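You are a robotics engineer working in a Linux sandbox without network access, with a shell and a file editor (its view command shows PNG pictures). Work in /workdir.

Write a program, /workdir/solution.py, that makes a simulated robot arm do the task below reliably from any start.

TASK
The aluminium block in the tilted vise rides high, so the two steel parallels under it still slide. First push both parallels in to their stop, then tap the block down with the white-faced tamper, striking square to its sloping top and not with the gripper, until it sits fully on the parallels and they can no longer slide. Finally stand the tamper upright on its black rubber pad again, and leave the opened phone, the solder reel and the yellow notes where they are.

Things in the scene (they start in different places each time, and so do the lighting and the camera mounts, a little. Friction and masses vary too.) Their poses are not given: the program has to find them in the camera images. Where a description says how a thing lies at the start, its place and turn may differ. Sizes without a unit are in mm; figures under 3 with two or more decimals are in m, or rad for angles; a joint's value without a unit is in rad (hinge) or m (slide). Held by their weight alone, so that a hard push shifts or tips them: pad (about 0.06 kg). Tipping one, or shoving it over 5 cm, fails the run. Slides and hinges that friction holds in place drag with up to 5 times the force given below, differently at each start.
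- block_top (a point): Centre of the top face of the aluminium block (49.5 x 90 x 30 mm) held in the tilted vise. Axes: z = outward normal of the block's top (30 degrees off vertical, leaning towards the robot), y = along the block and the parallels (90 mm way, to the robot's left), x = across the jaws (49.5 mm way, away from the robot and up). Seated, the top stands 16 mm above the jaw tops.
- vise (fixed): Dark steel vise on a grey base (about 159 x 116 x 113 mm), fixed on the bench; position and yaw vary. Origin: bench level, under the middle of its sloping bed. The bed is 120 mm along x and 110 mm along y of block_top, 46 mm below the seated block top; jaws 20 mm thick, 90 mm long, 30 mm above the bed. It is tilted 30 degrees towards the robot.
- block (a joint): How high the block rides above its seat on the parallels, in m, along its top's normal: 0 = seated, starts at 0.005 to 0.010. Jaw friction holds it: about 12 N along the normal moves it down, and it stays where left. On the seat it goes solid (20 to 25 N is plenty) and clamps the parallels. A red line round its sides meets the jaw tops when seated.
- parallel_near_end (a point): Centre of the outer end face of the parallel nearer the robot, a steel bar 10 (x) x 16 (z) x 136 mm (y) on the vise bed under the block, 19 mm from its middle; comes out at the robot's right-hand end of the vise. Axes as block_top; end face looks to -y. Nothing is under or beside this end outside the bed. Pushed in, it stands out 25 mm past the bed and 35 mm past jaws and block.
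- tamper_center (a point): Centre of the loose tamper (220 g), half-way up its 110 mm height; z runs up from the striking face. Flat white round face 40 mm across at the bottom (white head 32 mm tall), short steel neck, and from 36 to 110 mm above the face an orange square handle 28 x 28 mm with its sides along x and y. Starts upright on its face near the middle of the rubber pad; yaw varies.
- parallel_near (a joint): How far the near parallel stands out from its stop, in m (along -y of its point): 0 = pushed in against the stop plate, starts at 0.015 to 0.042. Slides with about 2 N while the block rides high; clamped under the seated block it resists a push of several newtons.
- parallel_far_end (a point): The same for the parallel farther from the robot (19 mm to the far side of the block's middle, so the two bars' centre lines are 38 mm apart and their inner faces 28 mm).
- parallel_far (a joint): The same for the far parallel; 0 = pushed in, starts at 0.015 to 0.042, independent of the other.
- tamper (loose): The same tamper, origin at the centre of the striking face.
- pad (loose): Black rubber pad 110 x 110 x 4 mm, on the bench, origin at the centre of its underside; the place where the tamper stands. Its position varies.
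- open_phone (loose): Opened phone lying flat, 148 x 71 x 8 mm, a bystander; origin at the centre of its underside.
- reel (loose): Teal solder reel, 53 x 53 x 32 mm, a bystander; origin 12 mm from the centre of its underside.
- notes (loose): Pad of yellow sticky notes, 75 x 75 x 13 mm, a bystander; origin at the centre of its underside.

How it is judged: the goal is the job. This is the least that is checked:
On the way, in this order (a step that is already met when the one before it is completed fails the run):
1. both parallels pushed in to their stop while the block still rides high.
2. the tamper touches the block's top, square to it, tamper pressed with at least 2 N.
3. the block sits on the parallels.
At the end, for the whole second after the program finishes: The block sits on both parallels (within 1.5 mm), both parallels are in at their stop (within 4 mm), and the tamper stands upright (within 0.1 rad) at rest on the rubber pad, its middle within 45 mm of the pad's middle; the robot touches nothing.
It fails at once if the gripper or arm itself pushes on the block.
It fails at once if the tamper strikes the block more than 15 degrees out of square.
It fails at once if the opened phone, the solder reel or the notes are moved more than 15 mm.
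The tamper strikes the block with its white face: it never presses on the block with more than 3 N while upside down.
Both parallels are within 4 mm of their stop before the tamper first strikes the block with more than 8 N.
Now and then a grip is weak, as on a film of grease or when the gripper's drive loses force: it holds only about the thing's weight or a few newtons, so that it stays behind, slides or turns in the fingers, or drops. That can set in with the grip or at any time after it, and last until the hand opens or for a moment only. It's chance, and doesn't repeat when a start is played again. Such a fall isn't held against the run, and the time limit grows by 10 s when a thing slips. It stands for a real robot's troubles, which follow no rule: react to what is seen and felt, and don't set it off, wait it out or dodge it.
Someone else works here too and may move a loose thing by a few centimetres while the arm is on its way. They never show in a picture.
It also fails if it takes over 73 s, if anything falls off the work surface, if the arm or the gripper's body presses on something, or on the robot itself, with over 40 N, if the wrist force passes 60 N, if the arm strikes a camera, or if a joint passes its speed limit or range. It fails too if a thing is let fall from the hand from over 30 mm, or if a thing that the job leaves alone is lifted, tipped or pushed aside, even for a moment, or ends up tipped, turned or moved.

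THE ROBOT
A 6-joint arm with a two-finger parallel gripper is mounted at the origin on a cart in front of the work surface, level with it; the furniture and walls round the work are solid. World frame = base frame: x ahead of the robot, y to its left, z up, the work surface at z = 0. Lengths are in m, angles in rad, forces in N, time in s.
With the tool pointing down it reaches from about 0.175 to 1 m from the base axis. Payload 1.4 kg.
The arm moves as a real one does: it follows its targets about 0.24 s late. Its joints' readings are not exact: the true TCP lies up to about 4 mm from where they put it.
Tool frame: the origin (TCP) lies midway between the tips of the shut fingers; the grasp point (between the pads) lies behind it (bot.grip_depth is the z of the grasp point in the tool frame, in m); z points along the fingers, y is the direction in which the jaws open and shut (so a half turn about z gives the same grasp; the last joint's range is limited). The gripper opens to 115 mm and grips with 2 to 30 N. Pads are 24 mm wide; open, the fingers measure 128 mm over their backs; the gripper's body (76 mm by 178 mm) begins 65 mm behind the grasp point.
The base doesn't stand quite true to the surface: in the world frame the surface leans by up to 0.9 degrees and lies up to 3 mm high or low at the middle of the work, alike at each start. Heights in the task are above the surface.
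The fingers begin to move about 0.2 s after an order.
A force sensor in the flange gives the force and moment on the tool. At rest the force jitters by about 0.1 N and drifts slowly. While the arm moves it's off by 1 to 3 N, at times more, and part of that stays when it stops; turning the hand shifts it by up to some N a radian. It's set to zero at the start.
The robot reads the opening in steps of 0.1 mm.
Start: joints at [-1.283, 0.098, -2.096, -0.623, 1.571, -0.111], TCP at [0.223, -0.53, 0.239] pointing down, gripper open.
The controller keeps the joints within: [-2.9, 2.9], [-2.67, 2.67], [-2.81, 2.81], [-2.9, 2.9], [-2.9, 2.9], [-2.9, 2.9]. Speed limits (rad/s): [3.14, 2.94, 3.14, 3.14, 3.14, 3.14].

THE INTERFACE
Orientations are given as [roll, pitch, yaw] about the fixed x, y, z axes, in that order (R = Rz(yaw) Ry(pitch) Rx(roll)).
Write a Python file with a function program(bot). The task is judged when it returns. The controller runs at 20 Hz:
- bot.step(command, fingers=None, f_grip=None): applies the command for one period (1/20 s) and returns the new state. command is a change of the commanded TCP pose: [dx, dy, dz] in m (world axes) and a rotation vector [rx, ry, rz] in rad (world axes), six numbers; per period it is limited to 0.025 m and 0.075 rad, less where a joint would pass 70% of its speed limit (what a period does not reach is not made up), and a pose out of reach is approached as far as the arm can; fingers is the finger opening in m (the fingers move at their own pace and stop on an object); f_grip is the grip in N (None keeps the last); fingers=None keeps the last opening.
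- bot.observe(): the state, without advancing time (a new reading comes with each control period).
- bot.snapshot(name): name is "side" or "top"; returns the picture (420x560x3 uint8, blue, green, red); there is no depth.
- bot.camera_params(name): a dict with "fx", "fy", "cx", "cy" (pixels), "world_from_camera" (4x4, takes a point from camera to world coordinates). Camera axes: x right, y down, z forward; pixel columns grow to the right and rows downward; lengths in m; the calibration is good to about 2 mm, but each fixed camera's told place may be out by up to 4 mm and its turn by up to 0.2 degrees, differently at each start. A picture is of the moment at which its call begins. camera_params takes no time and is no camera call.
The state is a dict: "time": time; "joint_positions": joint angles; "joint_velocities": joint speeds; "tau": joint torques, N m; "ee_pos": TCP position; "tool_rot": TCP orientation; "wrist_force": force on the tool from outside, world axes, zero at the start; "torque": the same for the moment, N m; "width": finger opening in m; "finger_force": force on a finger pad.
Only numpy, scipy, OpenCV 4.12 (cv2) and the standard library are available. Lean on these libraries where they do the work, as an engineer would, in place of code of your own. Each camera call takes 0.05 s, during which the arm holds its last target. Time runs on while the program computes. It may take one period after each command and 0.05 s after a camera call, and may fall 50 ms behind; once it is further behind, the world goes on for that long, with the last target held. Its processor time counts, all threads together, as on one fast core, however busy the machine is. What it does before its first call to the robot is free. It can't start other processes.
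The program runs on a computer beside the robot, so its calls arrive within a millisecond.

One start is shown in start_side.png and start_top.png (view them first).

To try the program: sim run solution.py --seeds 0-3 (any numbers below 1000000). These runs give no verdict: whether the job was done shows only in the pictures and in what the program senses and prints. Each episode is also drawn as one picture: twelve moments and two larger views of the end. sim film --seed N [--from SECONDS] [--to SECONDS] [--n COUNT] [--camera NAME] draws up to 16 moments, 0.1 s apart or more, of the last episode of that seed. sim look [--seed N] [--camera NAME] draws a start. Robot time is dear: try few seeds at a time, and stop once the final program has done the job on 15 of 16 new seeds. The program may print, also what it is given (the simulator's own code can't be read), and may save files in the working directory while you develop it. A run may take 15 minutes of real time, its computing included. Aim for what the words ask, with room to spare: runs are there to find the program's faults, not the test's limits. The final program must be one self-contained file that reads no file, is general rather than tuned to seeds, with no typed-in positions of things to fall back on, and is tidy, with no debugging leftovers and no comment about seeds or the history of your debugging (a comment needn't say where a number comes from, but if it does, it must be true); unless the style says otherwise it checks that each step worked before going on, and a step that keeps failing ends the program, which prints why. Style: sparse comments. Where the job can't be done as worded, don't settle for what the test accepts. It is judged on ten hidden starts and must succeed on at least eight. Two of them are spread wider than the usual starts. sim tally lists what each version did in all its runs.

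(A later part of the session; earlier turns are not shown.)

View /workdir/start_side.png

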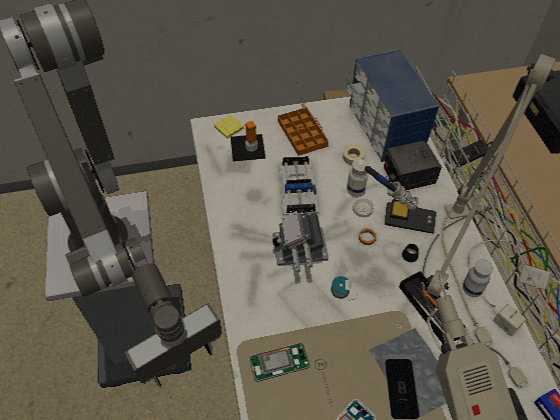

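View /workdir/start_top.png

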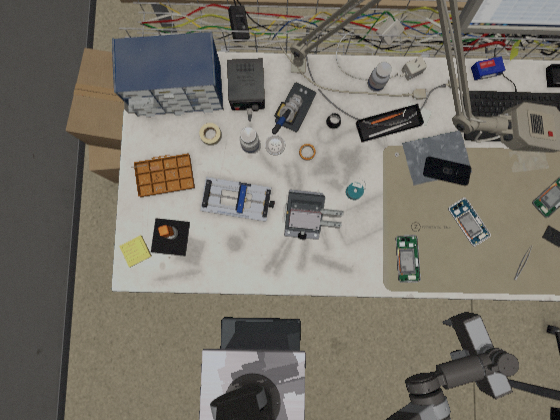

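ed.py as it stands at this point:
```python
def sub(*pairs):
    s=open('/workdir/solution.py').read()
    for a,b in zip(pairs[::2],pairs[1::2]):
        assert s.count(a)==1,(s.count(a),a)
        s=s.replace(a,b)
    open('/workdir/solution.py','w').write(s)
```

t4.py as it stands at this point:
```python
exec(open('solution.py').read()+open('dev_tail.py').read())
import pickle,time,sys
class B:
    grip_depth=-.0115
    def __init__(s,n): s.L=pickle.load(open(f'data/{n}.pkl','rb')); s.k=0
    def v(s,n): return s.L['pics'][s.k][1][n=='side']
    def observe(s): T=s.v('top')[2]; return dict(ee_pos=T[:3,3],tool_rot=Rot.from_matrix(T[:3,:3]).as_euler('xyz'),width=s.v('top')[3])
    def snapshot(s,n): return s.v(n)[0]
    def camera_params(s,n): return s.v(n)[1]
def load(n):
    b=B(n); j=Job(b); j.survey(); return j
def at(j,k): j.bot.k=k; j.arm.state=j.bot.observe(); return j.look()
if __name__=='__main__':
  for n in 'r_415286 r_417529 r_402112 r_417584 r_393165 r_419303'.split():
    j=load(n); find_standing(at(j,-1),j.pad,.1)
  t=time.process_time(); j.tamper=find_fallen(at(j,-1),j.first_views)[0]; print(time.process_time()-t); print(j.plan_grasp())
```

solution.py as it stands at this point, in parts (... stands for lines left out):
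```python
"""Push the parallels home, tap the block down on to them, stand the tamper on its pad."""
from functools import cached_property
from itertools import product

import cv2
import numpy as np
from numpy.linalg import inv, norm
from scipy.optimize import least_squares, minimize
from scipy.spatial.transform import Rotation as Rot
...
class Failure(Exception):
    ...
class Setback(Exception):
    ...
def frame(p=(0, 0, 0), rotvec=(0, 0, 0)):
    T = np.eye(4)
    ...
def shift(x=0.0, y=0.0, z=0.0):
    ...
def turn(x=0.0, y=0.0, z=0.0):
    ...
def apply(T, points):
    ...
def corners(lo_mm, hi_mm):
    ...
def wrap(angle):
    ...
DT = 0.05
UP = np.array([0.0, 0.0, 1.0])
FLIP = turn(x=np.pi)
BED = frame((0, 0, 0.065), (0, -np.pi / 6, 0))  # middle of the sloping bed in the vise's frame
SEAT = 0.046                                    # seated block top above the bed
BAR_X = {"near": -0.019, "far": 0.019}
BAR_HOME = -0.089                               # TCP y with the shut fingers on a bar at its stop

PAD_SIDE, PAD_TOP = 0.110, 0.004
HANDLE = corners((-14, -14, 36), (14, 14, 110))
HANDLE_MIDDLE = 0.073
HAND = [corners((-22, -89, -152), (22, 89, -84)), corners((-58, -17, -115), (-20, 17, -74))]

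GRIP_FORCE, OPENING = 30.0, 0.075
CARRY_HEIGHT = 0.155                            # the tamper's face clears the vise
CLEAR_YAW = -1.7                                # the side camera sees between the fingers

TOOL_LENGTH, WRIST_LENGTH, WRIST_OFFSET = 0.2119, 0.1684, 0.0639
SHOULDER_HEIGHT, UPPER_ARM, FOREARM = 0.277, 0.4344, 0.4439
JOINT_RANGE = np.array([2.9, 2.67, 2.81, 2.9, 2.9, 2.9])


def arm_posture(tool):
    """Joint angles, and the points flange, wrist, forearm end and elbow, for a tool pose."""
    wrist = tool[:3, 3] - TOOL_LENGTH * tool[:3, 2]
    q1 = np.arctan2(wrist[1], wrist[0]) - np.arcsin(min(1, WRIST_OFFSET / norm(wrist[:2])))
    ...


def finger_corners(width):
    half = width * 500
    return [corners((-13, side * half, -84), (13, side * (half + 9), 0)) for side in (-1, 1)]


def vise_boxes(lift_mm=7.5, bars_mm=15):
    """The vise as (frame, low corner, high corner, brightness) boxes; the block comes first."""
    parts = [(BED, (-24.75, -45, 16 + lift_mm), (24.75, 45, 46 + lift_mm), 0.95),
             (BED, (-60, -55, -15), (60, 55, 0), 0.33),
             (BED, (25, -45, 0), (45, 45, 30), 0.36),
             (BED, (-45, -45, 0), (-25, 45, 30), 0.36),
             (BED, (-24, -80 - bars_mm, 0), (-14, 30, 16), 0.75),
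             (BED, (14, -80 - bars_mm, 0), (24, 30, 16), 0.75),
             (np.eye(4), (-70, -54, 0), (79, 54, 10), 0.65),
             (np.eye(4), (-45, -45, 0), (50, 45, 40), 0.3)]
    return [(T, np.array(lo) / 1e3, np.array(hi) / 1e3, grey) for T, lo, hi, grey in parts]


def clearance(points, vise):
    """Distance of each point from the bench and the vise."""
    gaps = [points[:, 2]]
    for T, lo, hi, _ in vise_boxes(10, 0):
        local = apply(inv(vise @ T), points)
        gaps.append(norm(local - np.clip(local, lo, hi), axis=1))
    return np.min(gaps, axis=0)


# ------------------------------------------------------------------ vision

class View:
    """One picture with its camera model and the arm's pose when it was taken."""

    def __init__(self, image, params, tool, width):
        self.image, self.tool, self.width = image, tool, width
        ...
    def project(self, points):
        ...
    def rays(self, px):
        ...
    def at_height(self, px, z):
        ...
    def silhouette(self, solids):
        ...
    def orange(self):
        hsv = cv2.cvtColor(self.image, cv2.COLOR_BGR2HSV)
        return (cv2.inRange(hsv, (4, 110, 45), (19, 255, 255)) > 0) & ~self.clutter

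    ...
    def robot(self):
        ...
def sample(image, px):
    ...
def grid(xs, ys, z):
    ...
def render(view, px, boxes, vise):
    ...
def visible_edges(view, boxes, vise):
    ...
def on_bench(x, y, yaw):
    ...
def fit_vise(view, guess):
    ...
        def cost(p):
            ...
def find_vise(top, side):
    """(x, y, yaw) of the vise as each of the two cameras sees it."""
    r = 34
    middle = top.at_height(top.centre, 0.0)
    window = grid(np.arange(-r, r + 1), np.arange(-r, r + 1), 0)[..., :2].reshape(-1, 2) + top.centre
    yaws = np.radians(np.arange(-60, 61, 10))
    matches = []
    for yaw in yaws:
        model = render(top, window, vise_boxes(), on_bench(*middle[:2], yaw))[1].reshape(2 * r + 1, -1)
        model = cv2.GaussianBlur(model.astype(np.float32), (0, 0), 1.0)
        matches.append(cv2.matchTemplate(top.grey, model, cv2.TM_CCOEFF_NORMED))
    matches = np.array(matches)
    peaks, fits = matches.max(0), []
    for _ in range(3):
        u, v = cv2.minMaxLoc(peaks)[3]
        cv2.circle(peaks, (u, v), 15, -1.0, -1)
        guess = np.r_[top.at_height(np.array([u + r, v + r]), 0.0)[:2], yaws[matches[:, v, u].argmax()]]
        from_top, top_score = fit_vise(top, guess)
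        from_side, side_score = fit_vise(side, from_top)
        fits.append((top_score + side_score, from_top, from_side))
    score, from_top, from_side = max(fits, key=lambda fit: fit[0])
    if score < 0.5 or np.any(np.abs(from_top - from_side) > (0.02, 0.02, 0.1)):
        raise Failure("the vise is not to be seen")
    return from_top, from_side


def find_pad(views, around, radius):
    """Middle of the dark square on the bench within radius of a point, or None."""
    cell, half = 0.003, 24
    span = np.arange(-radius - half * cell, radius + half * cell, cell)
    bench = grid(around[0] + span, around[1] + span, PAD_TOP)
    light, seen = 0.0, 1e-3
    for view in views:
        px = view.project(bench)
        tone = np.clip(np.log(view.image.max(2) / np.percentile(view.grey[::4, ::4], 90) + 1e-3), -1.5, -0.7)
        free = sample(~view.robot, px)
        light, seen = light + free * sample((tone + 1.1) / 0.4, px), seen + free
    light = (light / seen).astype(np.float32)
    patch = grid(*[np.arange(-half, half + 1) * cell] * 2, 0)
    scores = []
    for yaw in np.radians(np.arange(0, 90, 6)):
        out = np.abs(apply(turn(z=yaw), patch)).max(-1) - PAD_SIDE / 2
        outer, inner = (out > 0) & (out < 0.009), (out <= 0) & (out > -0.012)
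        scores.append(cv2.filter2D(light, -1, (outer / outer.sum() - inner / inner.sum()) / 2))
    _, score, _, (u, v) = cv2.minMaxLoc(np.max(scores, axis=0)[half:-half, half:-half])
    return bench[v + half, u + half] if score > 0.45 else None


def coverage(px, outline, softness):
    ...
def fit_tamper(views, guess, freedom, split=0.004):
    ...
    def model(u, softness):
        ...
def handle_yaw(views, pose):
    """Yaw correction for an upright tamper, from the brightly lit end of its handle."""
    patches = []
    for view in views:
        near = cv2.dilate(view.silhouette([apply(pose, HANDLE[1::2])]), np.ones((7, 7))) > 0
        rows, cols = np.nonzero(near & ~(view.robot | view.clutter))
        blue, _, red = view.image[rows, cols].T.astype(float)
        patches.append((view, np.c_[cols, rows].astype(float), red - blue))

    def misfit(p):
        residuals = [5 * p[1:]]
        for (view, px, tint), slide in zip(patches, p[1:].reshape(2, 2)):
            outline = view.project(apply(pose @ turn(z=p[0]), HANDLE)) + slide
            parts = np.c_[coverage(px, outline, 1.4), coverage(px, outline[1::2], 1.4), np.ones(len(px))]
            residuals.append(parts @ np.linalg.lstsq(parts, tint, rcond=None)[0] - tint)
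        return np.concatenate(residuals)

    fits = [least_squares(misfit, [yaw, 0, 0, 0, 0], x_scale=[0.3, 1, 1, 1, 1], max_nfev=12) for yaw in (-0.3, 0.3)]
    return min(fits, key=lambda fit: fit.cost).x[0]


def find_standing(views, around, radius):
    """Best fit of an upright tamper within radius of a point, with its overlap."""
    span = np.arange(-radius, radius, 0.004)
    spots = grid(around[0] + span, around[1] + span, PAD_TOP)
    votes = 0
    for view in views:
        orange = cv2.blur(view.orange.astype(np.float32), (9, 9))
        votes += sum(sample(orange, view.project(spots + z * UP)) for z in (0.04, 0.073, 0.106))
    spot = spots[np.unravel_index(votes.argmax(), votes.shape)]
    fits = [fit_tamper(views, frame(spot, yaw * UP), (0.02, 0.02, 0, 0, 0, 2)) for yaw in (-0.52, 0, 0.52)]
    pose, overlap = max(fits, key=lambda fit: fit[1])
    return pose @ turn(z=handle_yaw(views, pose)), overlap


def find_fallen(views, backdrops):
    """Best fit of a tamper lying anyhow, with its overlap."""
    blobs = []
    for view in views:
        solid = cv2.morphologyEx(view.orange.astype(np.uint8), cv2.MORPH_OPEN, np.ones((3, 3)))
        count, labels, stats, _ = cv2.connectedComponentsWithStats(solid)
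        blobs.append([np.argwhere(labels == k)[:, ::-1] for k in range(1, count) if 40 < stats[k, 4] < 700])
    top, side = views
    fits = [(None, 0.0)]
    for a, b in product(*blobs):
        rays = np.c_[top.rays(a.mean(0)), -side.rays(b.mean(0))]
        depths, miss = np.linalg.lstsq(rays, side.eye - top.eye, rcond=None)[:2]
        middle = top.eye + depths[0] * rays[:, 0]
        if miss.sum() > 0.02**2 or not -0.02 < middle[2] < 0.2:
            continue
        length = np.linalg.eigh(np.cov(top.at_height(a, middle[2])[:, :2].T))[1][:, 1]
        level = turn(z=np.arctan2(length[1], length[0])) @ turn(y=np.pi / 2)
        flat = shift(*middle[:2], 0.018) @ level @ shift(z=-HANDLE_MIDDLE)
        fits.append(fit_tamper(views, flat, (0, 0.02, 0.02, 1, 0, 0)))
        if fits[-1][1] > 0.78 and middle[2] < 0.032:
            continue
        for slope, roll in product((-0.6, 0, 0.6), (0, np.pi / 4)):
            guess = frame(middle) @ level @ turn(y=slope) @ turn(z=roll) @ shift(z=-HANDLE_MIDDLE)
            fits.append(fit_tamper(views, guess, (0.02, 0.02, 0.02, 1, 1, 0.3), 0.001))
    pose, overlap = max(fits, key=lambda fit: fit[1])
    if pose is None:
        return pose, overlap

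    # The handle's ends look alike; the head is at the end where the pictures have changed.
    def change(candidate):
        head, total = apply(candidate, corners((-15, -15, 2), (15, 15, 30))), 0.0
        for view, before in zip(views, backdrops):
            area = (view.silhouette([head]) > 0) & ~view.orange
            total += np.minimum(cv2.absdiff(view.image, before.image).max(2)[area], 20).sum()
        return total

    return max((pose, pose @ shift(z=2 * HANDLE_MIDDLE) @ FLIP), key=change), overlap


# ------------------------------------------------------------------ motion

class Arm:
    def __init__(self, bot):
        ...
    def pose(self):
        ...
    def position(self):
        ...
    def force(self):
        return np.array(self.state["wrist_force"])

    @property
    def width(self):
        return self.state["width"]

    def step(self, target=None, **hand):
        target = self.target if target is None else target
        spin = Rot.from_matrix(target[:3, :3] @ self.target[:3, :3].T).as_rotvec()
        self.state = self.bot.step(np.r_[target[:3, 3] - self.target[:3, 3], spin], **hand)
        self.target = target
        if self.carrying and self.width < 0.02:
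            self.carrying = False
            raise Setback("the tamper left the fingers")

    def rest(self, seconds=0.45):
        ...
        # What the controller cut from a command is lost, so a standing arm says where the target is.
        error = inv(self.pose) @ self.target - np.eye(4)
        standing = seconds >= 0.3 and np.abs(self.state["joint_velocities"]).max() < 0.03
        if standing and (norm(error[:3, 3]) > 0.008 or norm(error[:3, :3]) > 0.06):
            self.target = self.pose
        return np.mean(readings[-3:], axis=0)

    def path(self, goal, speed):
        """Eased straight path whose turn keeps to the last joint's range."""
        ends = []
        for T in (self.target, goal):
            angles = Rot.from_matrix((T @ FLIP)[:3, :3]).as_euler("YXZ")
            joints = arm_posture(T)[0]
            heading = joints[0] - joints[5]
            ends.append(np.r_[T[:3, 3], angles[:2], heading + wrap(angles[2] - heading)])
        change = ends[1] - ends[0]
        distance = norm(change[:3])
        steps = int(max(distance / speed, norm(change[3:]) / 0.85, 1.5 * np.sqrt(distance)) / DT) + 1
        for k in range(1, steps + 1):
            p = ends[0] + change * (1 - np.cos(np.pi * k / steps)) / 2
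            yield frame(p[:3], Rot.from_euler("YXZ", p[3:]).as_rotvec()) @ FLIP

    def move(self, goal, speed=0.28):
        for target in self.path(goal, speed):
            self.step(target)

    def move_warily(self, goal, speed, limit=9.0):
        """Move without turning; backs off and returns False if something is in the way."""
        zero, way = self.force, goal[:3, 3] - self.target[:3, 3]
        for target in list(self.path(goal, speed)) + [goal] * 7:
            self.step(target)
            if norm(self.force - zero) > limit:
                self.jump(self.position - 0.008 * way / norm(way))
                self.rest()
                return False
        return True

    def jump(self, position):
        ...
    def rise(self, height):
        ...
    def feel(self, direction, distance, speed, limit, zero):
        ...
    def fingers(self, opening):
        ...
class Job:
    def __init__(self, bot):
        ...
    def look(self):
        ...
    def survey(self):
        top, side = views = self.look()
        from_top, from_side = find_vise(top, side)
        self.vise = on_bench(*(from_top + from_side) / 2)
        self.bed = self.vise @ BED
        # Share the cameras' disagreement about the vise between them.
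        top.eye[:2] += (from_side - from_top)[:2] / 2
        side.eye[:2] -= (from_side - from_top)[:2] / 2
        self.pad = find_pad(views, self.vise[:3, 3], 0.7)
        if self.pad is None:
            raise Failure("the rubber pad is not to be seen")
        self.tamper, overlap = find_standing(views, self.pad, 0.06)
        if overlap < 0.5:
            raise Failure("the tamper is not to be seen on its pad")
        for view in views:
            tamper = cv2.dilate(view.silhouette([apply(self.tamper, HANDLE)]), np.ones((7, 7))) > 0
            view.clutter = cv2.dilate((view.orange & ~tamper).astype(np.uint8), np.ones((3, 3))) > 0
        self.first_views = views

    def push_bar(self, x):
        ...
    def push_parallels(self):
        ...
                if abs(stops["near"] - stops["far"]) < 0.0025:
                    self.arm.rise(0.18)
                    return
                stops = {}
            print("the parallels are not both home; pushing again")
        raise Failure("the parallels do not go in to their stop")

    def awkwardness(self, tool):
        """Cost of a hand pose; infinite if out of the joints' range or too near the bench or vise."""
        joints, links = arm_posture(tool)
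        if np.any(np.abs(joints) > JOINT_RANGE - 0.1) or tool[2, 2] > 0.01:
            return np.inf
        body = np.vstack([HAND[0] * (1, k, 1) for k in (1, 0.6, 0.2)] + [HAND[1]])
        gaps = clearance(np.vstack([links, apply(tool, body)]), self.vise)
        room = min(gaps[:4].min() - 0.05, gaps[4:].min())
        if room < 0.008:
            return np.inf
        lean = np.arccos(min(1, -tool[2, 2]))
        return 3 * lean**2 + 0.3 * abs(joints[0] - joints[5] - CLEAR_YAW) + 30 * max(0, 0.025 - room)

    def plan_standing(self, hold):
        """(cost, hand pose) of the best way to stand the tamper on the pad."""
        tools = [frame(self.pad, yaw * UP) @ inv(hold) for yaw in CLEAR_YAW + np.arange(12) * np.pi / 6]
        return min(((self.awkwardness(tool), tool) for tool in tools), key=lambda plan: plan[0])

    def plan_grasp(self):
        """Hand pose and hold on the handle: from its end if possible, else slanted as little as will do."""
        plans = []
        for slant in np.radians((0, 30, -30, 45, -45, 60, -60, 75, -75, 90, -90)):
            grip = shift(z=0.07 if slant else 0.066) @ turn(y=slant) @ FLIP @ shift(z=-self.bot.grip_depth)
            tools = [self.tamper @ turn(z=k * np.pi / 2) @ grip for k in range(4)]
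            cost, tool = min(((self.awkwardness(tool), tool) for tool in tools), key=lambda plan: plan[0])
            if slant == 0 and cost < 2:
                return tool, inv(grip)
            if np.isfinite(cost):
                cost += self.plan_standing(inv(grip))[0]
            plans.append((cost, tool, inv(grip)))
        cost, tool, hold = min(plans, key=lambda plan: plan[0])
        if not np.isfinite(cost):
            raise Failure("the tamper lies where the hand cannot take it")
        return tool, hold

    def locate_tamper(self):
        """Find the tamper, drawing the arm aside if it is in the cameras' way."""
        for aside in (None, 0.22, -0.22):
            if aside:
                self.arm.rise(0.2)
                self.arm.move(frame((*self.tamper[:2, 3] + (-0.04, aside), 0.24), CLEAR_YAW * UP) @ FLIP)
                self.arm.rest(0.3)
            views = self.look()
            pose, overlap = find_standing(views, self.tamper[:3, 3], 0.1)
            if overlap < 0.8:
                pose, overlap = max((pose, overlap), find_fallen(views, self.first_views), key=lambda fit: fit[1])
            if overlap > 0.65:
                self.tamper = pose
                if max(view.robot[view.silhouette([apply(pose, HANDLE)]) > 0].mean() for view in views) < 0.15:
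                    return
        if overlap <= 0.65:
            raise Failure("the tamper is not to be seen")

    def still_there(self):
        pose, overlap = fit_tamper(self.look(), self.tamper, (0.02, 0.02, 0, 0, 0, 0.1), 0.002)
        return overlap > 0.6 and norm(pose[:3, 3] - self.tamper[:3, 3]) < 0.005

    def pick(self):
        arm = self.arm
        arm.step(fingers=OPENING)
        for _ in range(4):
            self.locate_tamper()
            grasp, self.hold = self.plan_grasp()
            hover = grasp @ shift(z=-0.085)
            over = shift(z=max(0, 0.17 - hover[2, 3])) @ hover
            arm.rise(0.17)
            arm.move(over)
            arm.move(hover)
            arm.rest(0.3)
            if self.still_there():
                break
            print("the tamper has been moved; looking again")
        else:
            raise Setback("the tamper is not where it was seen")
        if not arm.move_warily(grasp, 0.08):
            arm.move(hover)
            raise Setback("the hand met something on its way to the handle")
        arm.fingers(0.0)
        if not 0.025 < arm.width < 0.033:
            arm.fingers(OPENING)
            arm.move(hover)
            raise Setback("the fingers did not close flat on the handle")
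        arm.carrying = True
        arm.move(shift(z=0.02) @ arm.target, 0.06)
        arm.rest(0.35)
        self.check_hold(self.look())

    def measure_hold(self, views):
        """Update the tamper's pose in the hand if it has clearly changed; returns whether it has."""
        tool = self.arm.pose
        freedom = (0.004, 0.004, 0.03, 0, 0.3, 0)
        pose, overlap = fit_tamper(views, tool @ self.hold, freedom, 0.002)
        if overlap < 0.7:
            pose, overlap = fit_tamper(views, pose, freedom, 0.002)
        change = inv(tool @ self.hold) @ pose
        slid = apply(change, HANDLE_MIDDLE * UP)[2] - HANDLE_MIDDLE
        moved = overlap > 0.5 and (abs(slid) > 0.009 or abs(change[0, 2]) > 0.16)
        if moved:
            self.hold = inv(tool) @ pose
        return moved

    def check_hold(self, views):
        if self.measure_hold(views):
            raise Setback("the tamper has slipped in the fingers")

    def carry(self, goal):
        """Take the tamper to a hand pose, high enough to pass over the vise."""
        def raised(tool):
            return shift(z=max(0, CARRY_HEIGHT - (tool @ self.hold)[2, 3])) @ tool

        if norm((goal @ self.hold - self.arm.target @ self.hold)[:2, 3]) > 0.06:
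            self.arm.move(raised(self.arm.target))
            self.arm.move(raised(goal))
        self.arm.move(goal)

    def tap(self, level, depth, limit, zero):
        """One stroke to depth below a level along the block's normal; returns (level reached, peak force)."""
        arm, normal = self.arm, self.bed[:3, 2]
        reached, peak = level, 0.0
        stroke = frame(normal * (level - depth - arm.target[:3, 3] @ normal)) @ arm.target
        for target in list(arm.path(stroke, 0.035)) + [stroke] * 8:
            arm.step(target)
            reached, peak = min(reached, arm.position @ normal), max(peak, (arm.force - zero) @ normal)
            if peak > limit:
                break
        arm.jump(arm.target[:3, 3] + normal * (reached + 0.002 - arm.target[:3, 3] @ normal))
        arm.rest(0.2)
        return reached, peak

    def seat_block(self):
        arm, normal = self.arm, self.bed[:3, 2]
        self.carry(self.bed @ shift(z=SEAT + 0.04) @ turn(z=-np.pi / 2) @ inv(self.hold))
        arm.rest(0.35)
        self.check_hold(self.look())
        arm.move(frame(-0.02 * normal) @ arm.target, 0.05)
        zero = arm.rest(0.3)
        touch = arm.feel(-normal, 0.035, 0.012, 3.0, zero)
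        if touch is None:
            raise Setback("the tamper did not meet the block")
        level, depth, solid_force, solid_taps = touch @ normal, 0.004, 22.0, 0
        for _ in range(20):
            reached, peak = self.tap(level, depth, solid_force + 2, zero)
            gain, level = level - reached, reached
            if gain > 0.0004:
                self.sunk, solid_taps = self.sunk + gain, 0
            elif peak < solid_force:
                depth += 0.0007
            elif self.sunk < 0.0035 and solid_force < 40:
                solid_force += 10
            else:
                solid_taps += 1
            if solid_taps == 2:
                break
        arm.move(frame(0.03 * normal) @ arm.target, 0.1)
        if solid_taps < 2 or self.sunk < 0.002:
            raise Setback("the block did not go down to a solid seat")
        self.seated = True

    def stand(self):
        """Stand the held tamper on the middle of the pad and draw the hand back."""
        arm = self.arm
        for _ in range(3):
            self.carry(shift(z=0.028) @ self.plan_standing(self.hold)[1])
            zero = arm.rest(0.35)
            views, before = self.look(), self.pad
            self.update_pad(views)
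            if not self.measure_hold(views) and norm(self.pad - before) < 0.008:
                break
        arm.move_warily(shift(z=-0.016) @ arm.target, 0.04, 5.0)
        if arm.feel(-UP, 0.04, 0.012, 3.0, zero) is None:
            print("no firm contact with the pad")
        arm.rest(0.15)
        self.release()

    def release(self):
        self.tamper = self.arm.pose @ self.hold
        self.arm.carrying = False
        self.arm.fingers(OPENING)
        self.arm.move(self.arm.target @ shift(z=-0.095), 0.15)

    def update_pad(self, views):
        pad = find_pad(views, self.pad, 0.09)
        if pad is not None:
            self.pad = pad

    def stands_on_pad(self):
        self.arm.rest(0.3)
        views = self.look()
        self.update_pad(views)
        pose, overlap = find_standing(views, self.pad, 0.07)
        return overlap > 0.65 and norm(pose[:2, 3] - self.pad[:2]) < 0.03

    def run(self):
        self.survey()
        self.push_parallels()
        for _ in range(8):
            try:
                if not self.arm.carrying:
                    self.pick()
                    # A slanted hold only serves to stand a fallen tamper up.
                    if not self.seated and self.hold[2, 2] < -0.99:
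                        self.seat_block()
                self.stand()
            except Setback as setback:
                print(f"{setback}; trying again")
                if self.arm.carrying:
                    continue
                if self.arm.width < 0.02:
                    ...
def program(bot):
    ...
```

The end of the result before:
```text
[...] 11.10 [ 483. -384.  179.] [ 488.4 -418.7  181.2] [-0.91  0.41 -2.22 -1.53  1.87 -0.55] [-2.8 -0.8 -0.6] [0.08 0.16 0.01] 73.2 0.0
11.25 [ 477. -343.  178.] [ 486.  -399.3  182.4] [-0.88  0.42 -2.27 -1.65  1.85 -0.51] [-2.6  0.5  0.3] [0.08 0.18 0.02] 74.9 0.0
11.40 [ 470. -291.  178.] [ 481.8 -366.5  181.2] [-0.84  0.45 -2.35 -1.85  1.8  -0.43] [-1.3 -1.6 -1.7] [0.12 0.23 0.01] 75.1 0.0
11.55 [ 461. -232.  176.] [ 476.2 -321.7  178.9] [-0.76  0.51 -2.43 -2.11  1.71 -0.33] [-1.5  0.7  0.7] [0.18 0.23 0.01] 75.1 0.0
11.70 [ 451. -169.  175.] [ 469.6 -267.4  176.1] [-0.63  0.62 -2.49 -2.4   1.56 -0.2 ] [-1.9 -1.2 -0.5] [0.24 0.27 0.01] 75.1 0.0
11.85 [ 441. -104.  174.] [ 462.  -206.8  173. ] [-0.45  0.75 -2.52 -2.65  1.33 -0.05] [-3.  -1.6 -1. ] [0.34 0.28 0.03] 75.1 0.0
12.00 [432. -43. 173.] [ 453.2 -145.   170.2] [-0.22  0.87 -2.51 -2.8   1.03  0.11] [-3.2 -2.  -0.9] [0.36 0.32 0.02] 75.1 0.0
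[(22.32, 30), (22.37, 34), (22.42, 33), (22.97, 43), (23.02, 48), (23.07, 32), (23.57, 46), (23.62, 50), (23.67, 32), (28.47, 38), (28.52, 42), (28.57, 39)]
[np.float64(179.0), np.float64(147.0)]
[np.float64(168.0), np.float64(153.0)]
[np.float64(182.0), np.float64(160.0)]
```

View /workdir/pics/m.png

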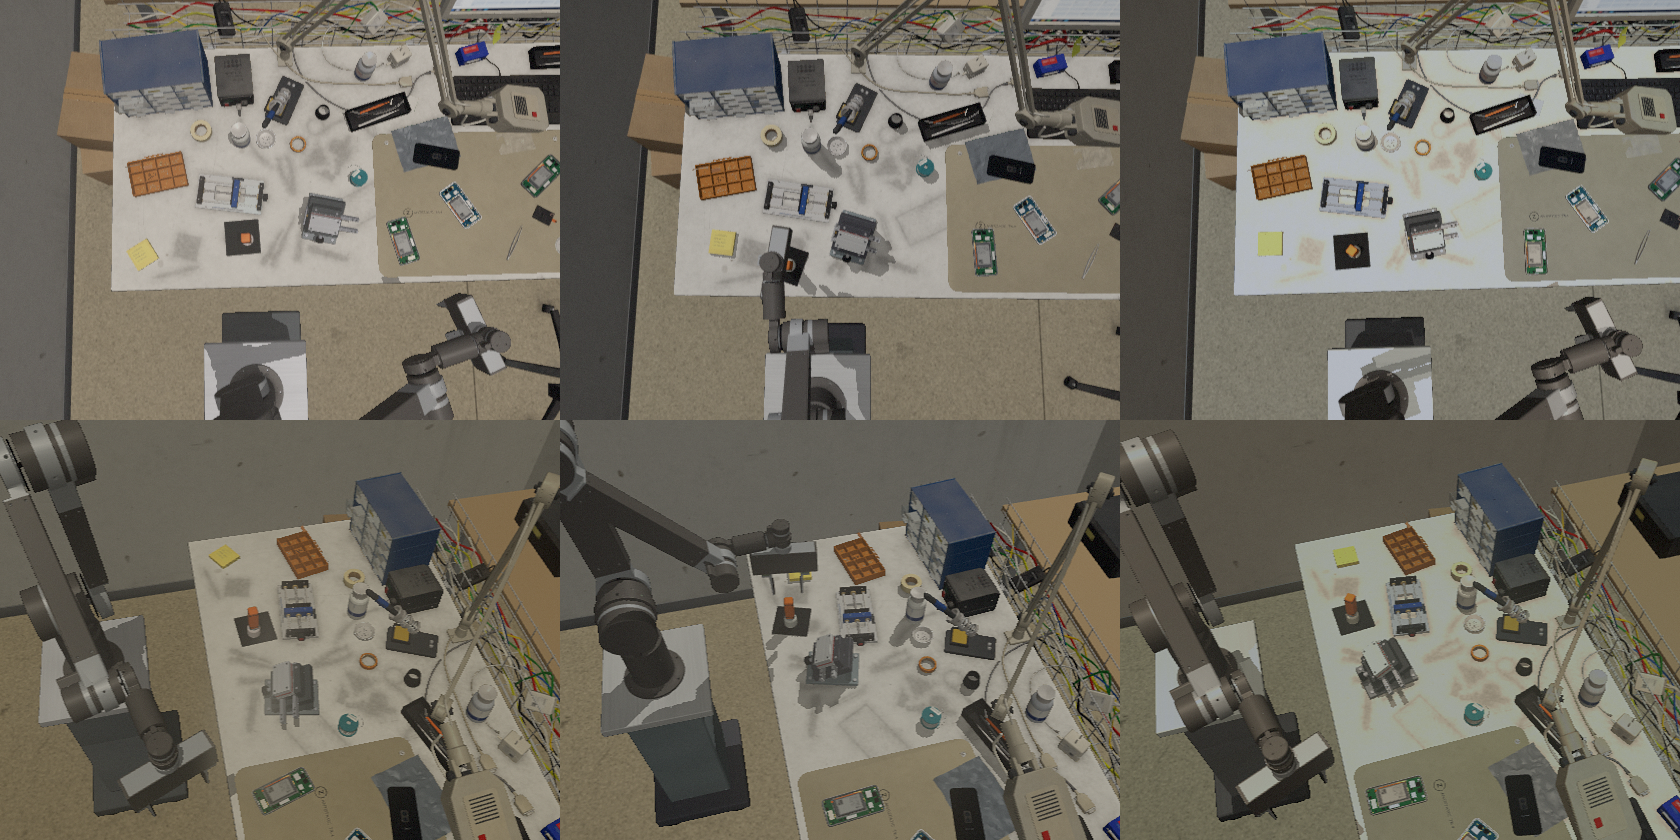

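```bash
cd /workdir; python3 - <<'E'
from ed import sub
s=open('solution.py').read()
def between(a,b): return s[s.index(a):s.index(b)]
sub('''-1.5, -0.7)''','''-1.4, -0.2)''',
'sample((tone + 1.1) / 0.4, px)','sample(tone, px)',
'(outer / outer.sum() - inner / inner.sum()) / 2)','outer / outer.sum() - inner / inner.sum())',
'score > 0.45','score > 0.3',
between('def find_standing(','def find_fallen('),'''def find_standing(views, around, radius, tries=1):
    """Best fit of an upright tamper within radius of a point, with its overlap."""
    span = np.arange(-radius, radius, 0.004)
    spots = grid(around[0] + span, around[1] + span, PAD_TOP)
    votes = []
    for view in views:
        orange = view.orange.astype(np.float32)
        blob = cv2.blur(orange, (9, 9)) - cv2.blur(orange, (31, 31))
        votes.append(sum(sample(blob, view.project(spots + z * UP)) for z in (0.045, 0.073, 0.1)))
    votes, fits = sum(votes) + np.minimum(*votes), []
    for _ in range(tries):
        u, v = cv2.minMaxLoc(votes)[3]
        cv2.circle(votes, (u, v), 12, -1.0, -1)
        fits += [fit_tamper(views, frame(spots[v, u], yaw * UP), (0.02, 0.02, 0, 0, 0, 2)) for yaw in (-0.52, 0, 0.52)]
    pose, overlap = max(fits, key=lambda fit: fit[1])
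    return pose @ turn(z=handle_yaw(views, pose)), overlap


''',
between('        self.pad = find_pad(views, self.vise','        for view in views:\n            tamper ='),'''        self.tamper, overlap = find_standing(views, self.vise[:3, 3], 0.7, tries=3)
        if overlap < 0.5:
            raise Failure("the tamper is not to be seen")
        self.pad = find_pad(views, self.tamper[:3, 3], 0.06)
        if self.pad is None:
            raise Failure("the rubber pad is not to be seen under the tamper")
''',
'''            if overlap < 0.8:
                pose, overlap = max((pose, overlap), find_fallen(views, self.first_views), key=lambda fit: fit[1])
            if overlap > 0.65:''','''            if overlap < 0.72:
                fallen, fallen_overlap = find_fallen(views, self.first_views)
                if fallen_overlap > overlap and (abs(fallen[2, 2]) < 0.9 or overlap < 0.4):
                    pose, overlap = fallen, fallen_overlap
            if overlap > 0.55:''',
'if overlap <= 0.65:','if overlap <= 0.55:',
'return overlap > 0.65 and','return overlap > 0.6 and',
'''    return max((pose, pose @ shift(z=2 * HANDLE_MIDDLE) @ FLIP), key=change), overlap''',
'''    ways = [way for way in (pose, pose @ shift(z=2 * HANDLE_MIDDLE) @ FLIP) if way[2, 2] > -0.9]
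    return max(ways, key=change), overlap''')
E
cat > t5.py <<'E'
import glob,os
src=open('t4.py').read().split("if __name__")[0].replace("open('solution.py').read()+open('dev_tail.py').read()","open('solution.py').read().replace('    return bench[v +','    print(\" pad %.2f\"%score,end=\"\");return bench[v +').replace('    if score < 0.5 or','    print(np.round([f[0] for f in fits],2),end=\"\")\\n    if score < 0.5 or').replace('    return pose @ turn(z=handle','    print(np.round([f[1] for f in fits[::3]],2),end=\"\");return pose @ turn(z=handle')")
exec(src)
np.set_printoptions(precision=3,suppress=True)
for f in sorted(glob.glob('data/r_*')):
    n=os.path.basename(f)[:-4]; print(n,end=' '); t=time.process_time(); j=load(n); print(' %.1fs'%(time.process_time()-t),end='')
    for v in j.first_views:
        m=cv2.erode(v.silhouette([apply(j.tamper,HANDLE)]),np.ones((5,5)))>0; h=cv2.cvtColor(v.image,40)[m]; print(' H',np.percentile(h[:,0],[5,95]).round(),'S',np.percentile(h[:,1],10).round(),end='')
    for k in(-2,-1):
        if len(j.bot.L['pics'])>4: p=find_pad(at(j,k),j.pad,.09); print(' d%.0f'%(norm(p-j.pad)*1e3),end='')
    print()
E
python3 t5.py
```

```text
r_389491 [0.84 0.15 0.51][0.87 0.35 0.32] pad 0.77 0.6s H [10. 18.] S 152.0 H [10. 15.] S 139.0 pad 0.78 d0 pad 0.77 d0
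r_392056 [0.94 0.37 0.25][0.75 0.32 0.33] pad 0.80 0.6s H [17. 20.] S 154.0 H [10. 16.] S 124.0 pad 0.74 d3 pad 0.73 d3
r_393132 [0.9  0.19 0.35][0.85 0.36 0.33] pad 0.89 0.6s H [11. 13.] S 170.0 H [11. 14.] S 217.0 pad 0.75 d0 pad 0.73 d0
r_393165 [1.01 0.26 0.41][0.84 0.35 0.32] pad 0.89 0.6s H [ 9. 18.] S 155.0 H [ 9. 16.] S 220.0 pad 0.81 d3 pad 0.82 d0
r_395102 [0.66 0.33 0.17][0.79 0.36 0.33] pad 0.78 0.6s H [12. 13.] S 181.0 H [10. 12.] S 130.0 pad 0.70 d0 pad 0.69 d0
r_395501 [0.79 0.17 0.31][0.77 0.35 0.31] pad 0.78 0.6s H [14. 19.] S 121.0 H [11. 16.] S 215.0
r_398815 [1.04 0.33 0.4 ][0.83 0.33 0.31] pad 0.86 0.6s H [11. 17.] S 164.0 H [11. 16.] S 217.0 pad 0.83 d3 pad 0.82 d0
r_401828 [0.87 0.26 0.35][0.8  0.33 0.31] pad 0.77 0.6s H [ 7. 18.] S 104.0 H [12. 18.] S 218.0
r_402112 [0.84 0.27 0.2 ][0.85 0.33 0.32] pad 0.91 0.6s H [10. 15.] S 164.0 H [11. 15.] S 201.0 pad 0.86 d0 pad 0.88 d0
r_405633 [0.66 0.06 0.27][0.84 0.34 0.33] pad 0.54 0.6s H [11. 13.] S 149.0 H [10. 12.] S 132.0
r_415286 [0.85 0.48 0.19][0.81 0.34 0.33] pad 0.83 0.6s H [11. 13.] S 166.0 H [11. 14.] S 211.0 pad 0.71 d3 pad 0.73 d3
r_416900 [0.82 0.36 0.32][0.85 0.35 0.32] pad 0.74 0.6s H [10. 13.] S 126.0 H [12. 14.] S 219.0 pad 0.71 d0 pad 0.73 d0
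r_417529 [0.83 0.37 0.18][0.88 0.37 0.32] pad 0.89 0.6s H [11. 13.] S 177.0 H [12. 14.] S 218.0 pad 0.82 d0 pad 0.81 d0
r_417584 [0.96 0.16 0.19][0.83 0.34 0.31] pad 0.89 0.6s H [10. 13.] S 166.0 H [11. 14.] S 213.0 pad 0.78 d0 pad 0.80 d0
r_419303 [0.86 0.02 0.25][0.84 0.36 0.32] pad 0.87 0.6s H [14. 19.] S 153.0 H [ 8. 14.] S 134.0 pad 0.92 d0 pad 0.93 d0
r_419343 [0.97 0.18 0.33][0.86 0.31 0.33] pad 0.95 0.6s H [11. 17.] S 163.0 H [10. 16.] S 154.0 pad 0.87 d0 pad 0.88 d0
```

```bash
cd /workdir; python3 - <<'E'
from ed import sub
s=open('solution.py').read()
def between(a,b): return s[s.index(a):s.index(b)]
sub('''        return (cv2.inRange(hsv, (4, 110, 45), (19, 255, 255)) > 0) & ~self.clutter''',
'''        shaded, glaring = cv2.inRange(hsv, (4, 105, 45), (17, 255, 255)), cv2.inRange(hsv, (4, 90, 160), (22, 255, 255))
        return ((shaded | glaring) > 0) & ~self.clutter''',
'''        u, v = cv2.minMaxLoc(peaks)[3]
''','''        _, likeness, _, (u, v) = cv2.minMaxLoc(peaks)
''',
between('        fits.append((top_score','def find_pad('),'''        if top_score + side_score > 0.4 and np.all(np.abs(from_top - from_side) < (0.022, 0.022, 0.1)):
            fits.append((likeness + top_score + side_score, from_top, from_side))
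    if not fits:
        raise Failure("the vise is not to be seen")
    return max(fits, key=lambda fit: fit[0])[1:]


''',
between('def clearance(','# ------------------------------------------------------------------ vision'),'''def vise_gap(points, vise):
    gaps = []
    for T, lo, hi, _ in vise_boxes(10, 0):
        local = apply(inv(vise @ T), points)
        gaps.append(norm(local - np.clip(local, lo, hi), axis=1))
    return np.min(gaps, axis=0)


''',
'from functools import cached_property','from functools import cache, cached_property',
'def vise_boxes(','@cache\ndef vise_boxes(',
'GRIP_FORCE, OPENING = 30.0, 0.075','GRIP_FORCE, OPENING, NARROW_OPENING = 30.0, 0.075, 0.052\nGRIP_HEIGHT = 0.066                             # grasp point above the tamper\'s face',
'''    def path(self, goal, speed):''','''    @staticmethod
    def path(start, goal, speed):''',
'for T in (self.target, goal):','for T in (start, goal):',
'for target in self.path(goal, speed):','for target in self.path(self.target, goal, speed):',
'list(self.path(goal, speed))','list(self.path(self.target, goal, speed))',
'''    def step(self, target=None''','''    @property
    def limp(self):
        return self.state["finger_force"] < GRIP_FORCE / 3

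    def step(self, target=None''',
between('    def awkwardness(','    def plan_standing('),'''    def awkwardness(self, tool):
        """Cost of a hand pose; infinite if out of the joints' range or too near the bench or vise."""
        joints, links = arm_posture(tool)
        if np.any(joints < JOINT_LOW) or np.any(joints > JOINT_HIGH) or tool[2, 2] > 0.01:
            return np.inf
        body = np.vstack([links, apply(tool, np.vstack([HAND[0] * (1, k, 1) for k in (1, 0.6, 0.2)] + [HAND[1]]))])
        gaps = np.minimum(body[:, 2], vise_gap(body, self.vise))
        room = min(gaps[:4].min() - 0.05, gaps[4:].min())
        if room < 0.007:
            return np.inf
        lean = np.arccos(min(1, -tool[2, 2]))
        return 3 * lean**2 + 0.3 * abs(joints[0] - joints[5] - CLEAR_YAW) + 40 * max(0, 0.025 - room)

    def travel(self, goal):
        """Go to a hand pose by way of a height at which hand and tamper pass over the vise."""
        def raised(tool, extra):
            lowest = (tool @ self.hold if self.arm.carrying else tool)[2, 3]
            return shift(z=max(0, CARRY_HEIGHT + extra - lowest)) @ tool

        def snags(route):
            poses = [T for a, b in zip(route, route[1:]) for T in list(Arm.path(a, b, 1.0))[::5]]
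            return sum(np.isinf(self.awkwardness(T)) for T in poses)

        start = self.arm.target
        route = [raised(start, 0), raised(goal, 0)]
        if norm((goal - start)[:2, 3]) < 0.06 and norm((goal - start)[:3, 2]) < 0.3:
            route = [shift(z=max(0, goal[2, 3] - start[2, 3])) @ start]
        elif max(start[2, 2], goal[2, 2]) > -0.85 or snags(route):
            high = [raised(start, 0.06), raised(goal, 0.06)]
            plumb = frame((high[0] + high[1])[:3, 3] / 2, CLEAR_YAW * UP) @ FLIP
            route = min((high, [high[0], plumb, high[1]]), key=snags)
        for pose in route + [goal]:
            self.arm.move(pose)

''',
'JOINT_RANGE = np.array([2.9, 2.67, 2.81, 2.9, 2.9, 2.9])','''# Narrower than the controller's ranges, so that the wrist does not fold on to the arm.
JOINT_LOW = np.array([-2.8, -2.6, -2.78, -2.4, 0.4, -2.78])
JOINT_HIGH = np.array([2.8, 2.6, -0.1, 2.4, 2.75, 2.78])''',
between('    def plan_grasp(','    def locate_tamper('),'''    def plan_grasp(self):
        """Hand pose and hold on the handle: from its end if possible, else slanted as little as will do."""
        def cost_of(tool):
            fingers = apply(tool, np.vstack(finger_corners(NARROW_OPENING)))
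            return self.awkwardness(tool) if vise_gap(fingers, self.vise).min() > 0 else np.inf

        for twists in ((0,), (0.3, -0.3)):
            plans = []
            for slant in np.radians((0, 30, -30, 45, -45, 60, -60, 75, -75, 90, -90)):
                grip = shift(z=GRIP_HEIGHT) @ turn(y=slant) @ FLIP @ shift(z=-self.bot.grip_depth)
                tools = [self.tamper @ turn(z=k * np.pi / 2 + twist) @ grip for k in range(4) for twist in twists]
                cost, tool = min(((cost_of(tool), tool) for tool in tools), key=lambda plan: plan[0])
                if slant == 0 and cost < 2:
                    return tool, inv(grip)
                if np.isfinite(cost):
                    cost += self.plan_standing(inv(grip))[0]
                plans.append((cost, tool, inv(grip)))
            cost, tool, hold = min(plans, key=lambda plan: plan[0])
            if np.isfinite(cost):
                return tool, hold
        raise Failure("the tamper lies where the hand cannot take it")

''',
between('    def still_there(','    def release('),'''    def still_there(self):
        freedom = np.r_[0.02 * (np.abs(self.tamper[2, :3]) < 0.9), 0, 0, 0]
        pose, overlap = fit_tamper(self.look(), self.tamper, freedom, 0.002)
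        return overlap > 0.5 and norm(pose[:3, 3] - self.tamper[:3, 3]) < 0.006

    def pick(self):
        arm = self.arm
        for _ in range(4):
            self.locate_tamper()
            grasp, self.hold = self.plan_grasp()
            standing = self.tamper[2, 2] > 0.99
            opening = OPENING if standing else NARROW_OPENING
            hover = grasp @ shift(z=-0.08 if standing else -0.05)
            arm.step(fingers=opening)
            self.travel(hover)
            arm.rest(0.3)
            if not standing or self.still_there():
                break
            print("the tamper has been moved; looking again")
        else:
            raise Setback("the tamper is not where it was seen")

        def back_off(why):
            arm.fingers(opening)
            arm.move(hover)
            return Setback(why)

        if not arm.move_warily(grasp @ shift(z=0 if standing else -0.013), 0.08 if standing else 0.04):
            raise back_off("the hand met something on its way to the handle")
        if not standing and arm.feel(grasp[:3, 2], 0.012, 0.012, 3.0, arm.rest(0.15)) is not None:
            arm.move(arm.target @ shift(z=-0.002))
        arm.fingers(0.0)
        if not 0.025 < arm.width < (0.034 if standing else 0.038) or arm.limp:
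            raise back_off("the fingers did not close firmly on the handle")
        arm.carrying = True
        arm.move(shift(z=0.02) @ arm.target, 0.06)
        if standing:
            arm.rest(0.35)
            if self.measure_hold(self.look()) or arm.limp:
                raise Setback("the grip does not hold the tamper")

    def measure_hold(self, views):
        """Update the tamper's pose in the hand if it has clearly changed; returns whether it has."""
        tool = self.arm.pose
        freedom = (0.004, 0.004, 0.03, 0, 0.3, 0)
        pose, overlap = fit_tamper(views, tool @ self.hold, freedom, 0.002)
        change = inv(tool @ self.hold) @ pose
        slid = apply(change, HANDLE_MIDDLE * UP)[2] - HANDLE_MIDDLE
        if -0.007 < slid < 0.014 and abs(change[0, 2]) < 0.17:
            return False
        pose, overlap = fit_tamper(views, pose, freedom, 0.002)
        if overlap > 0.5:
            self.hold = inv(tool) @ pose
        return overlap > 0.5

    def regrip(self):
        """With the tamper's face on the block, open just enough to take the handle afresh."""
        arm = self.arm
        print("the grip is weak; taking the handle afresh")
        slid = GRIP_HEIGHT + self.bot.grip_depth - self.hold[2, 3]
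        arm.fingers(0.044)
        arm.move(arm.target @ shift(z=-slid), 0.06)
        self.hold = shift(z=slid) @ self.hold
        arm.fingers(0.0)

    def tap(self, level, depth, limit, zero):
        """One stroke to depth below a level along the block's normal; returns (level reached, peak force)."""
        arm, normal = self.arm, self.bed[:3, 2]
        reached, peak = level, 0.0
        stroke = frame(normal * (level - depth - arm.target[:3, 3] @ normal)) @ arm.target
        for target in list(arm.path(arm.target, stroke, 0.035)) + [stroke] * 8:
            arm.step(target)
            reached, peak = min(reached, arm.position @ normal), max(peak, (arm.force - zero) @ normal)
            if peak > limit:
                break
        arm.jump(arm.target[:3, 3] + normal * (reached + 0.002 - arm.target[:3, 3] @ normal))
        for _ in range(4):
            arm.step()
            peak = max(peak, (arm.force - zero) @ normal)
        return reached, peak

    def touch_block(self):
        """Bring the face square on to the block; returns the force reading of the free hand."""
        arm, normal = self.arm, self.bed[:3, 2]
        above = self.bed @ shift(z=SEAT + 0.04) @ turn(z=-np.pi / 2)
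        self.travel(above @ inv(self.hold))
        arm.rest(0.35)
        slipped = self.measure_hold(self.look())
        if abs(self.hold[0, 2]) > 0.17:
            raise Setback("the tamper has turned in the fingers")
        self.hold = shift(z=self.hold[2, 3]) @ FLIP
        zero = arm.rest(0.15)
        arm.move_warily(above @ shift(z=-0.02) @ inv(self.hold), 0.05, 5.0)
        if arm.feel(-normal, 0.04, 0.01, 2.0, zero) is None:
            raise Setback("the tamper did not meet the block")
        if slipped or arm.limp:
            self.regrip()
        return zero

    def seat_block(self):
        arm, normal = self.arm, self.bed[:3, 2]
        zero = self.touch_block()
        level, depth, solid_force, solid_taps, slid = arm.position @ normal, 0.003, 22.0, 0, 0.0
        for _ in range(25):
            reached, peak = self.tap(level, depth, solid_force, zero)
            gain, level = level - reached, reached
            if gain > 0.0004:
                solid_taps = 0
                # Travel without resistance, or beyond the block's, is the handle sliding in the fingers.
                if peak < 6.0 or self.sunk > 0.012:
                    slid += gain
                    self.hold = shift(z=-gain) @ self.hold
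                else:
                    self.sunk += gain
                if gain < 0.0014 and peak < solid_force - 7:
                    depth += 0.0006
            elif peak < solid_force:
                depth += 0.0006
            elif self.sunk < 0.003 and solid_force < 40:
                solid_force += 9
            else:
                solid_taps += 1
            if slid > 0.004 or arm.limp:
                arm.move(frame(-0.002 * normal) @ arm.target)
                self.regrip()
                level, slid = arm.position @ normal, 0.0
            if solid_taps == 2:
                break
        self.seated = solid_taps == 2 and self.sunk > 0.001
        arm.move(frame(0.03 * normal) @ arm.target, 0.1)
        if not self.seated:
            raise Setback("the block did not go down to a solid seat")

    def stand(self):
        """Stand the held tamper on the middle of the pad and draw the hand back."""
        arm = self.arm
        for _ in range(3):
            self.travel(shift(z=0.03) @ self.plan_standing(self.hold)[1])
            zero = arm.rest(0.4)
            views, before = self.look(), self.pad
            self.update_pad(views)
            if not self.measure_hold(views) and norm(self.pad - before) < 0.008:
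                break
        arm.move_warily(shift(z=-0.019) @ arm.target, 0.035, 4.0)
        if arm.feel(-UP, 0.03, 0.008, 2.0, zero) is None:
            print("no firm contact with the pad")
        arm.rest(0.15)
        self.release()

''')
E
cat > inj.py <<'E'

# fault injection: FAULTS[name] = (kind, seconds after first grip, duration)
def _step(s,c,fingers=None,f_grip=None):
    d=s.__dict__; f=FAULTS.get('r_%d'%(s.b.camera_params('top')['world_from_camera'][0][3]*1e6))
    st=s.b.observe(); t=st['time']
    if 't0' not in d and .02<st['width']<.04 and st['finger_force']>20: d['t0']=t
    if f and 't0' in d and not d.get('over') and t>d['t0']+f[1]:
        if 'on' not in d: d['on']=1; print('%5.1f INJECT'%t,f)
        if (fingers or 0)>.035 or t>d['t0']+f[1]+f[2]:
            d['over']=1; f_grip=30.; fingers=fingers or 0.
        elif f[0]=='weak': f_grip=2.
        else: fingers=.033
    r=s.b.step(c,fingers=fingers,f_grip=f_grip); _T[0]=r['time']; _L['log'].append((c,r))
    if f and 'on' in d and not d.get('over') and len(f)>3: r=dict(r,finger_force=30.)
    return r
_Bot.step=_step
E
cat > go.sh <<'E'
#!/bin/bash
cd /workdir; cat solution.py dev_tail.py > dev.py
[ -n "$2" ] && { echo "FAULTS=$2" >> dev.py; cat inj.py >> dev.py; }
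sim run dev.py --seeds $1 > o.txt; grep -v 'drawn\|printed\|find_vise' o.txt | sed 's/(forces smoothed.*limit)//'; grep drawn o.txt | head -1
E
chmod +x go.sh; python3 t5.py | cut -c1-60;  ./go.sh 6,7,10,15 "{'r_419343':('weak',6,99,1),'r_405633':('open',2.3,.4)}"
```

```text
r_389491 [0.88 0.36 0.32] pad 0.76 0.6s H [10. 18.] S 152.0 
r_392056 [0.82 0.34 0.31] pad 0.80 0.6s H [17. 20.] S 154.0 
r_393132 [0.85 0.36 0.33] pad 0.89 0.6s H [11. 13.] S 170.0 
r_393165 [0.85 0.35 0.32] pad 0.89 0.6s H [ 9. 18.] S 155.0 
r_395102 [0.81 0.35 0.32] pad 0.78 0.6s H [11. 13.] S 181.0 
r_395501 [0.78 0.31 0.35] pad 0.78 0.6s H [14. 19.] S 121.0 
r_398815 [0.84 0.31 0.32] pad 0.86 0.6s H [11. 17.] S 164.0 
r_401828 [0.75 0.34 0.31] pad 0.78 0.6s H [ 7. 18.] S 104.0 
r_402112 [0.85 0.35 0.33] pad 0.91 0.6s H [10. 15.] S 164.0 
r_405633 [0.85 0.35 0.32] pad 0.54 0.6s H [11. 13.] S 149.0 
r_415286 [0.81 0.34 0.33] pad 0.83 0.6s H [11. 13.] S 166.0 
r_416900 [0.86 0.35 0.32] pad 0.75 0.6s H [ 9. 13.] S 128.0 
r_417529 [0.89 0.37 0.32] pad 0.89 0.5s H [11. 13.] S 177.0 
r_417584 [0.84 0.34 0.31] pad 0.89 0.5s H [10. 13.] S 166.0 
r_419303 [0.85 0.36 0.32] pad 0.87 0.5s H [14. 19.] S 153.0 
r_419343 [0.87 0.32 0.31] pad 0.95 0.6s H [11. 17.] S 163.0 
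seed 6: ran (34.1 s, 0.75 s of it while the program computed)
  peaks : {'wrist_N': 25.49, 'joint_speed': 0.61}
    r_401828
      0.0 find_standing [0.4482 0.1165] -0.08 0.75
      0.0 find_pad [0.4482 0.1135 0.004 ]
      6.1 push_bar -88.5
      9.7 push_bar -88.4
     10.2 find_standing [0.4483 0.1177] -0.08 0.79
     13.0 fit_tamper [-0.3  0.4  0. ] turn 0.00 ov 0.84
     15.8 fit_tamper [ 0.1  1.7 -0. ] turn 0.03 ov 0.94
     15.8 pick w 28.6 f 28.8
     18.2 fit_tamper [-0.1  0.7  2.8] turn -0.04 ov 0.96
     25.7 seat_block sunk 5.7
     28.0 find_pad [0.4482 0.1135 0.004 ]
     28.0 fit_tamper [-0.1  2.  -0.7] turn 0.06 ov 0.94
     32.3 release [0.449  0.1131 0.005 ]
     32.6 find_pad [0.4482 0.1135 0.004 ]
     32.6 find_standing [0.4479 0.1148] -0.11 0.85
    done: parallels home, block seated, tamper on its pad
    taps 7.8/10N 6.1/10N 4.4/10N 3.2/17N 3.0/24N 3.0/26N
seed 7: ran (42.68 s, 0.73 s of it while the program computed)
  peaks : {'wrist_N': 33.05, 'joint_speed': 0.6}
    r_419343
      0.0 find_standing [0.4997 0.1059] -0.27 0.87
      0.0 find_pad [0.4937 0.1059 0.004 ]
      6.0 push_bar -88.4
      9.6 push_bar -88.3
     10.1 find_standing [0.4999 0.106 ] -0.26 0.86
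     13.0 fit_tamper [-0.6 -0.4  0. ] turn 0.00 ov 0.84
     15.8 fit_tamper [ 0.2 -2.1  4.5] turn -0.04 ov 0.98
     15.8 pick w 27.9 f 29.8
     18.4 fit_tamper [-0.2  0.8  3.5] turn 0.04 ov 0.97
     21.1 INJECT ('weak', 6, 99, 1)
    the grip is weak; taking the handle afresh
    the grip is weak; taking the handle afresh
     33.6 seat_block sunk 12.0
     36.1 find_pad [0.4937 0.1059 0.004 ]
     36.1 fit_tamper [ 0.3 -1.3  7.9] turn 0.02 ov 0.96
     40.9 release [0.4953 0.1045 0.0007]
     41.2 find_pad [0.4937 0.1059 0.004 ]
     41.2 find_standing [0.4924 0.1052] -0.17 0.86
    done: parallels home, block seated, tamper on its pad
    taps 6.5/11N 4.1/6N 1.7/7N -0.8/6N -3.2/7N -5.6/7N -5.6/7N -4.9/11N -5.0/11N -5.0/12N -4.7/12N -3.2/33N -3.2/36N
seed 10: stopped at 73.00 s: out of time (73.0 s, 0.97 s of it while the program computed)
  peaks : {'wrist_N': 45.31, 'joint_speed': 0.56}
    r_405633
      0.0 find_standing [0.4723 0.0216] -0.01 0.85
      0.0 find_pad [0.4783 0.0366 0.004 ]
      5.7 push_bar -91.4
      9.2 push_bar -91.2
      9.7 find_standing [0.4724 0.0215] -0.01 0.86
     12.3 fit_tamper [-0.8 -0.5  0. ] turn 0.00 ov 0.88
     15.2 fit_tamper [-0.3 -2.3  0.7] turn 0.07 ov 0.98
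     15.2 pick w 28.1 f 29.7
     16.7 INJECT ('open', 2.3, 0.4)
     17.2 fit_tamper [ 1.7 -2.5 -2.2] turn -0.13 ov 0.89
    the block did not go down to a solid seat; trying again
     28.4 find_pad [0.4783 0.0366 0.004 ]
     28.4 fit_tamper [  1.7  -2.8 -22.3] turn 0.11 ov 0.92
     28.4 fit_tamper [ 0.5 -0.6  1. ] turn 0.00 ov 0.92
     29.3 find_pad [0.4783 0.0366 0.004 ]
     29.3 fit_tamper [ 0.8 -0.6 -1.5] turn 0.02 ov 0.93
     33.5 release [0.4791 0.0354 0.0055]
     33.5 find_standing [0.4761 0.0313] -0.13 0.90
     35.0 find_standing [0.476  0.0304] -0.14 0.85
     36.7 fit_tamper [-0.2 -3.   0. ] turn 0.00 ov 0.87
     39.6 fit_tamper [ 0.4 -3.2  5. ] turn -0.01 ov 0.95
     39.6 pick w 27.8 f 29.9
     41.6 fit_tamper [ 0.8 -1.1  8.6] turn -0.02 ov 0.94
    the block did not go down to a solid seat; trying again
     51.9 find_pad [0.4783 0.0366 0.004 ]
     51.9 fit_tamper [ 0.1 -2.9  3.6] turn -0.02 ov 0.94
     56.2 release [0.4787 0.0357 0.0051]
     56.2 find_standing [0.4748 0.0349] -0.16 0.87
     57.9 find_standing [0.4751 0.0361] -0.13 0.85
     59.5 fit_tamper [-0.9 -0.8  0. ] turn 0.00 ov 0.87
     62.4 fit_tamper [ 0.1 -3.6  4.7] turn -0.01 ov 0.94
     62.4 pick w 27.9 f 29.9
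     64.5 fit_tamper [ 0.7 -0.9  7. ] turn 0.02 ov 0.94
    taps 22.3/18N 22.2/23N 22.2/23N 22.1/29N 22.0/34N 21.9/36N 21.9/40N 21.9/41N 0.7/23N 0.7/26N 0.6/32N 0.6/34N 0.5/40N 0.5/40N 0.7/23N 0.7/25N 0.6/32N 0.6/33N 0.5/39N 0.5/44N
seed 15: ran (33.75 s, 0.75 s of it while the program computed)
  peaks : {'wrist_N': 30.12, 'joint_speed': 0.5}
    r_395501
      0.0 find_standing [0.4343 0.0369] 0.38 0.81
      0.0 find_pad [0.4253 0.0399 0.004 ]
      5.9 push_bar -88.5
      9.6 push_bar -88.1
     10.1 find_standing [0.4342 0.0369] 0.38 0.81
     12.6 fit_tamper [-1.2 -1.2  0. ] turn 0.00 ov 0.79
     15.5 fit_tamper [-1.1 -2.  -1.4] turn 0.04 ov 0.97
     15.5 pick w 27.9 f 29.9
     17.8 fit_tamper [ 3.2 -0.7  6.7] turn -0.01 ov 0.96
     25.4 seat_block sunk 6.8
     27.7 find_pad [0.4253 0.0399 0.004 ]
     27.7 fit_tamper [ 0.1 -3.3  1.8] turn -0.03 ov 0.95
     31.9 release [0.4257 0.0391 0.0051]
     32.2 find_pad [0.4253 0.0399 0.004 ]
     32.2 find_standing [0.4208 0.0371] -0.08 0.87
    done: parallels home, block seated, tamper on its pad
    taps 6.6/11N 4.8/11N 2.9/11N 1.1/12N 0.8/28N 0.8/29N
4 run
seed 6 drawn, picture: /workdir/pics/film_29_6.png
```

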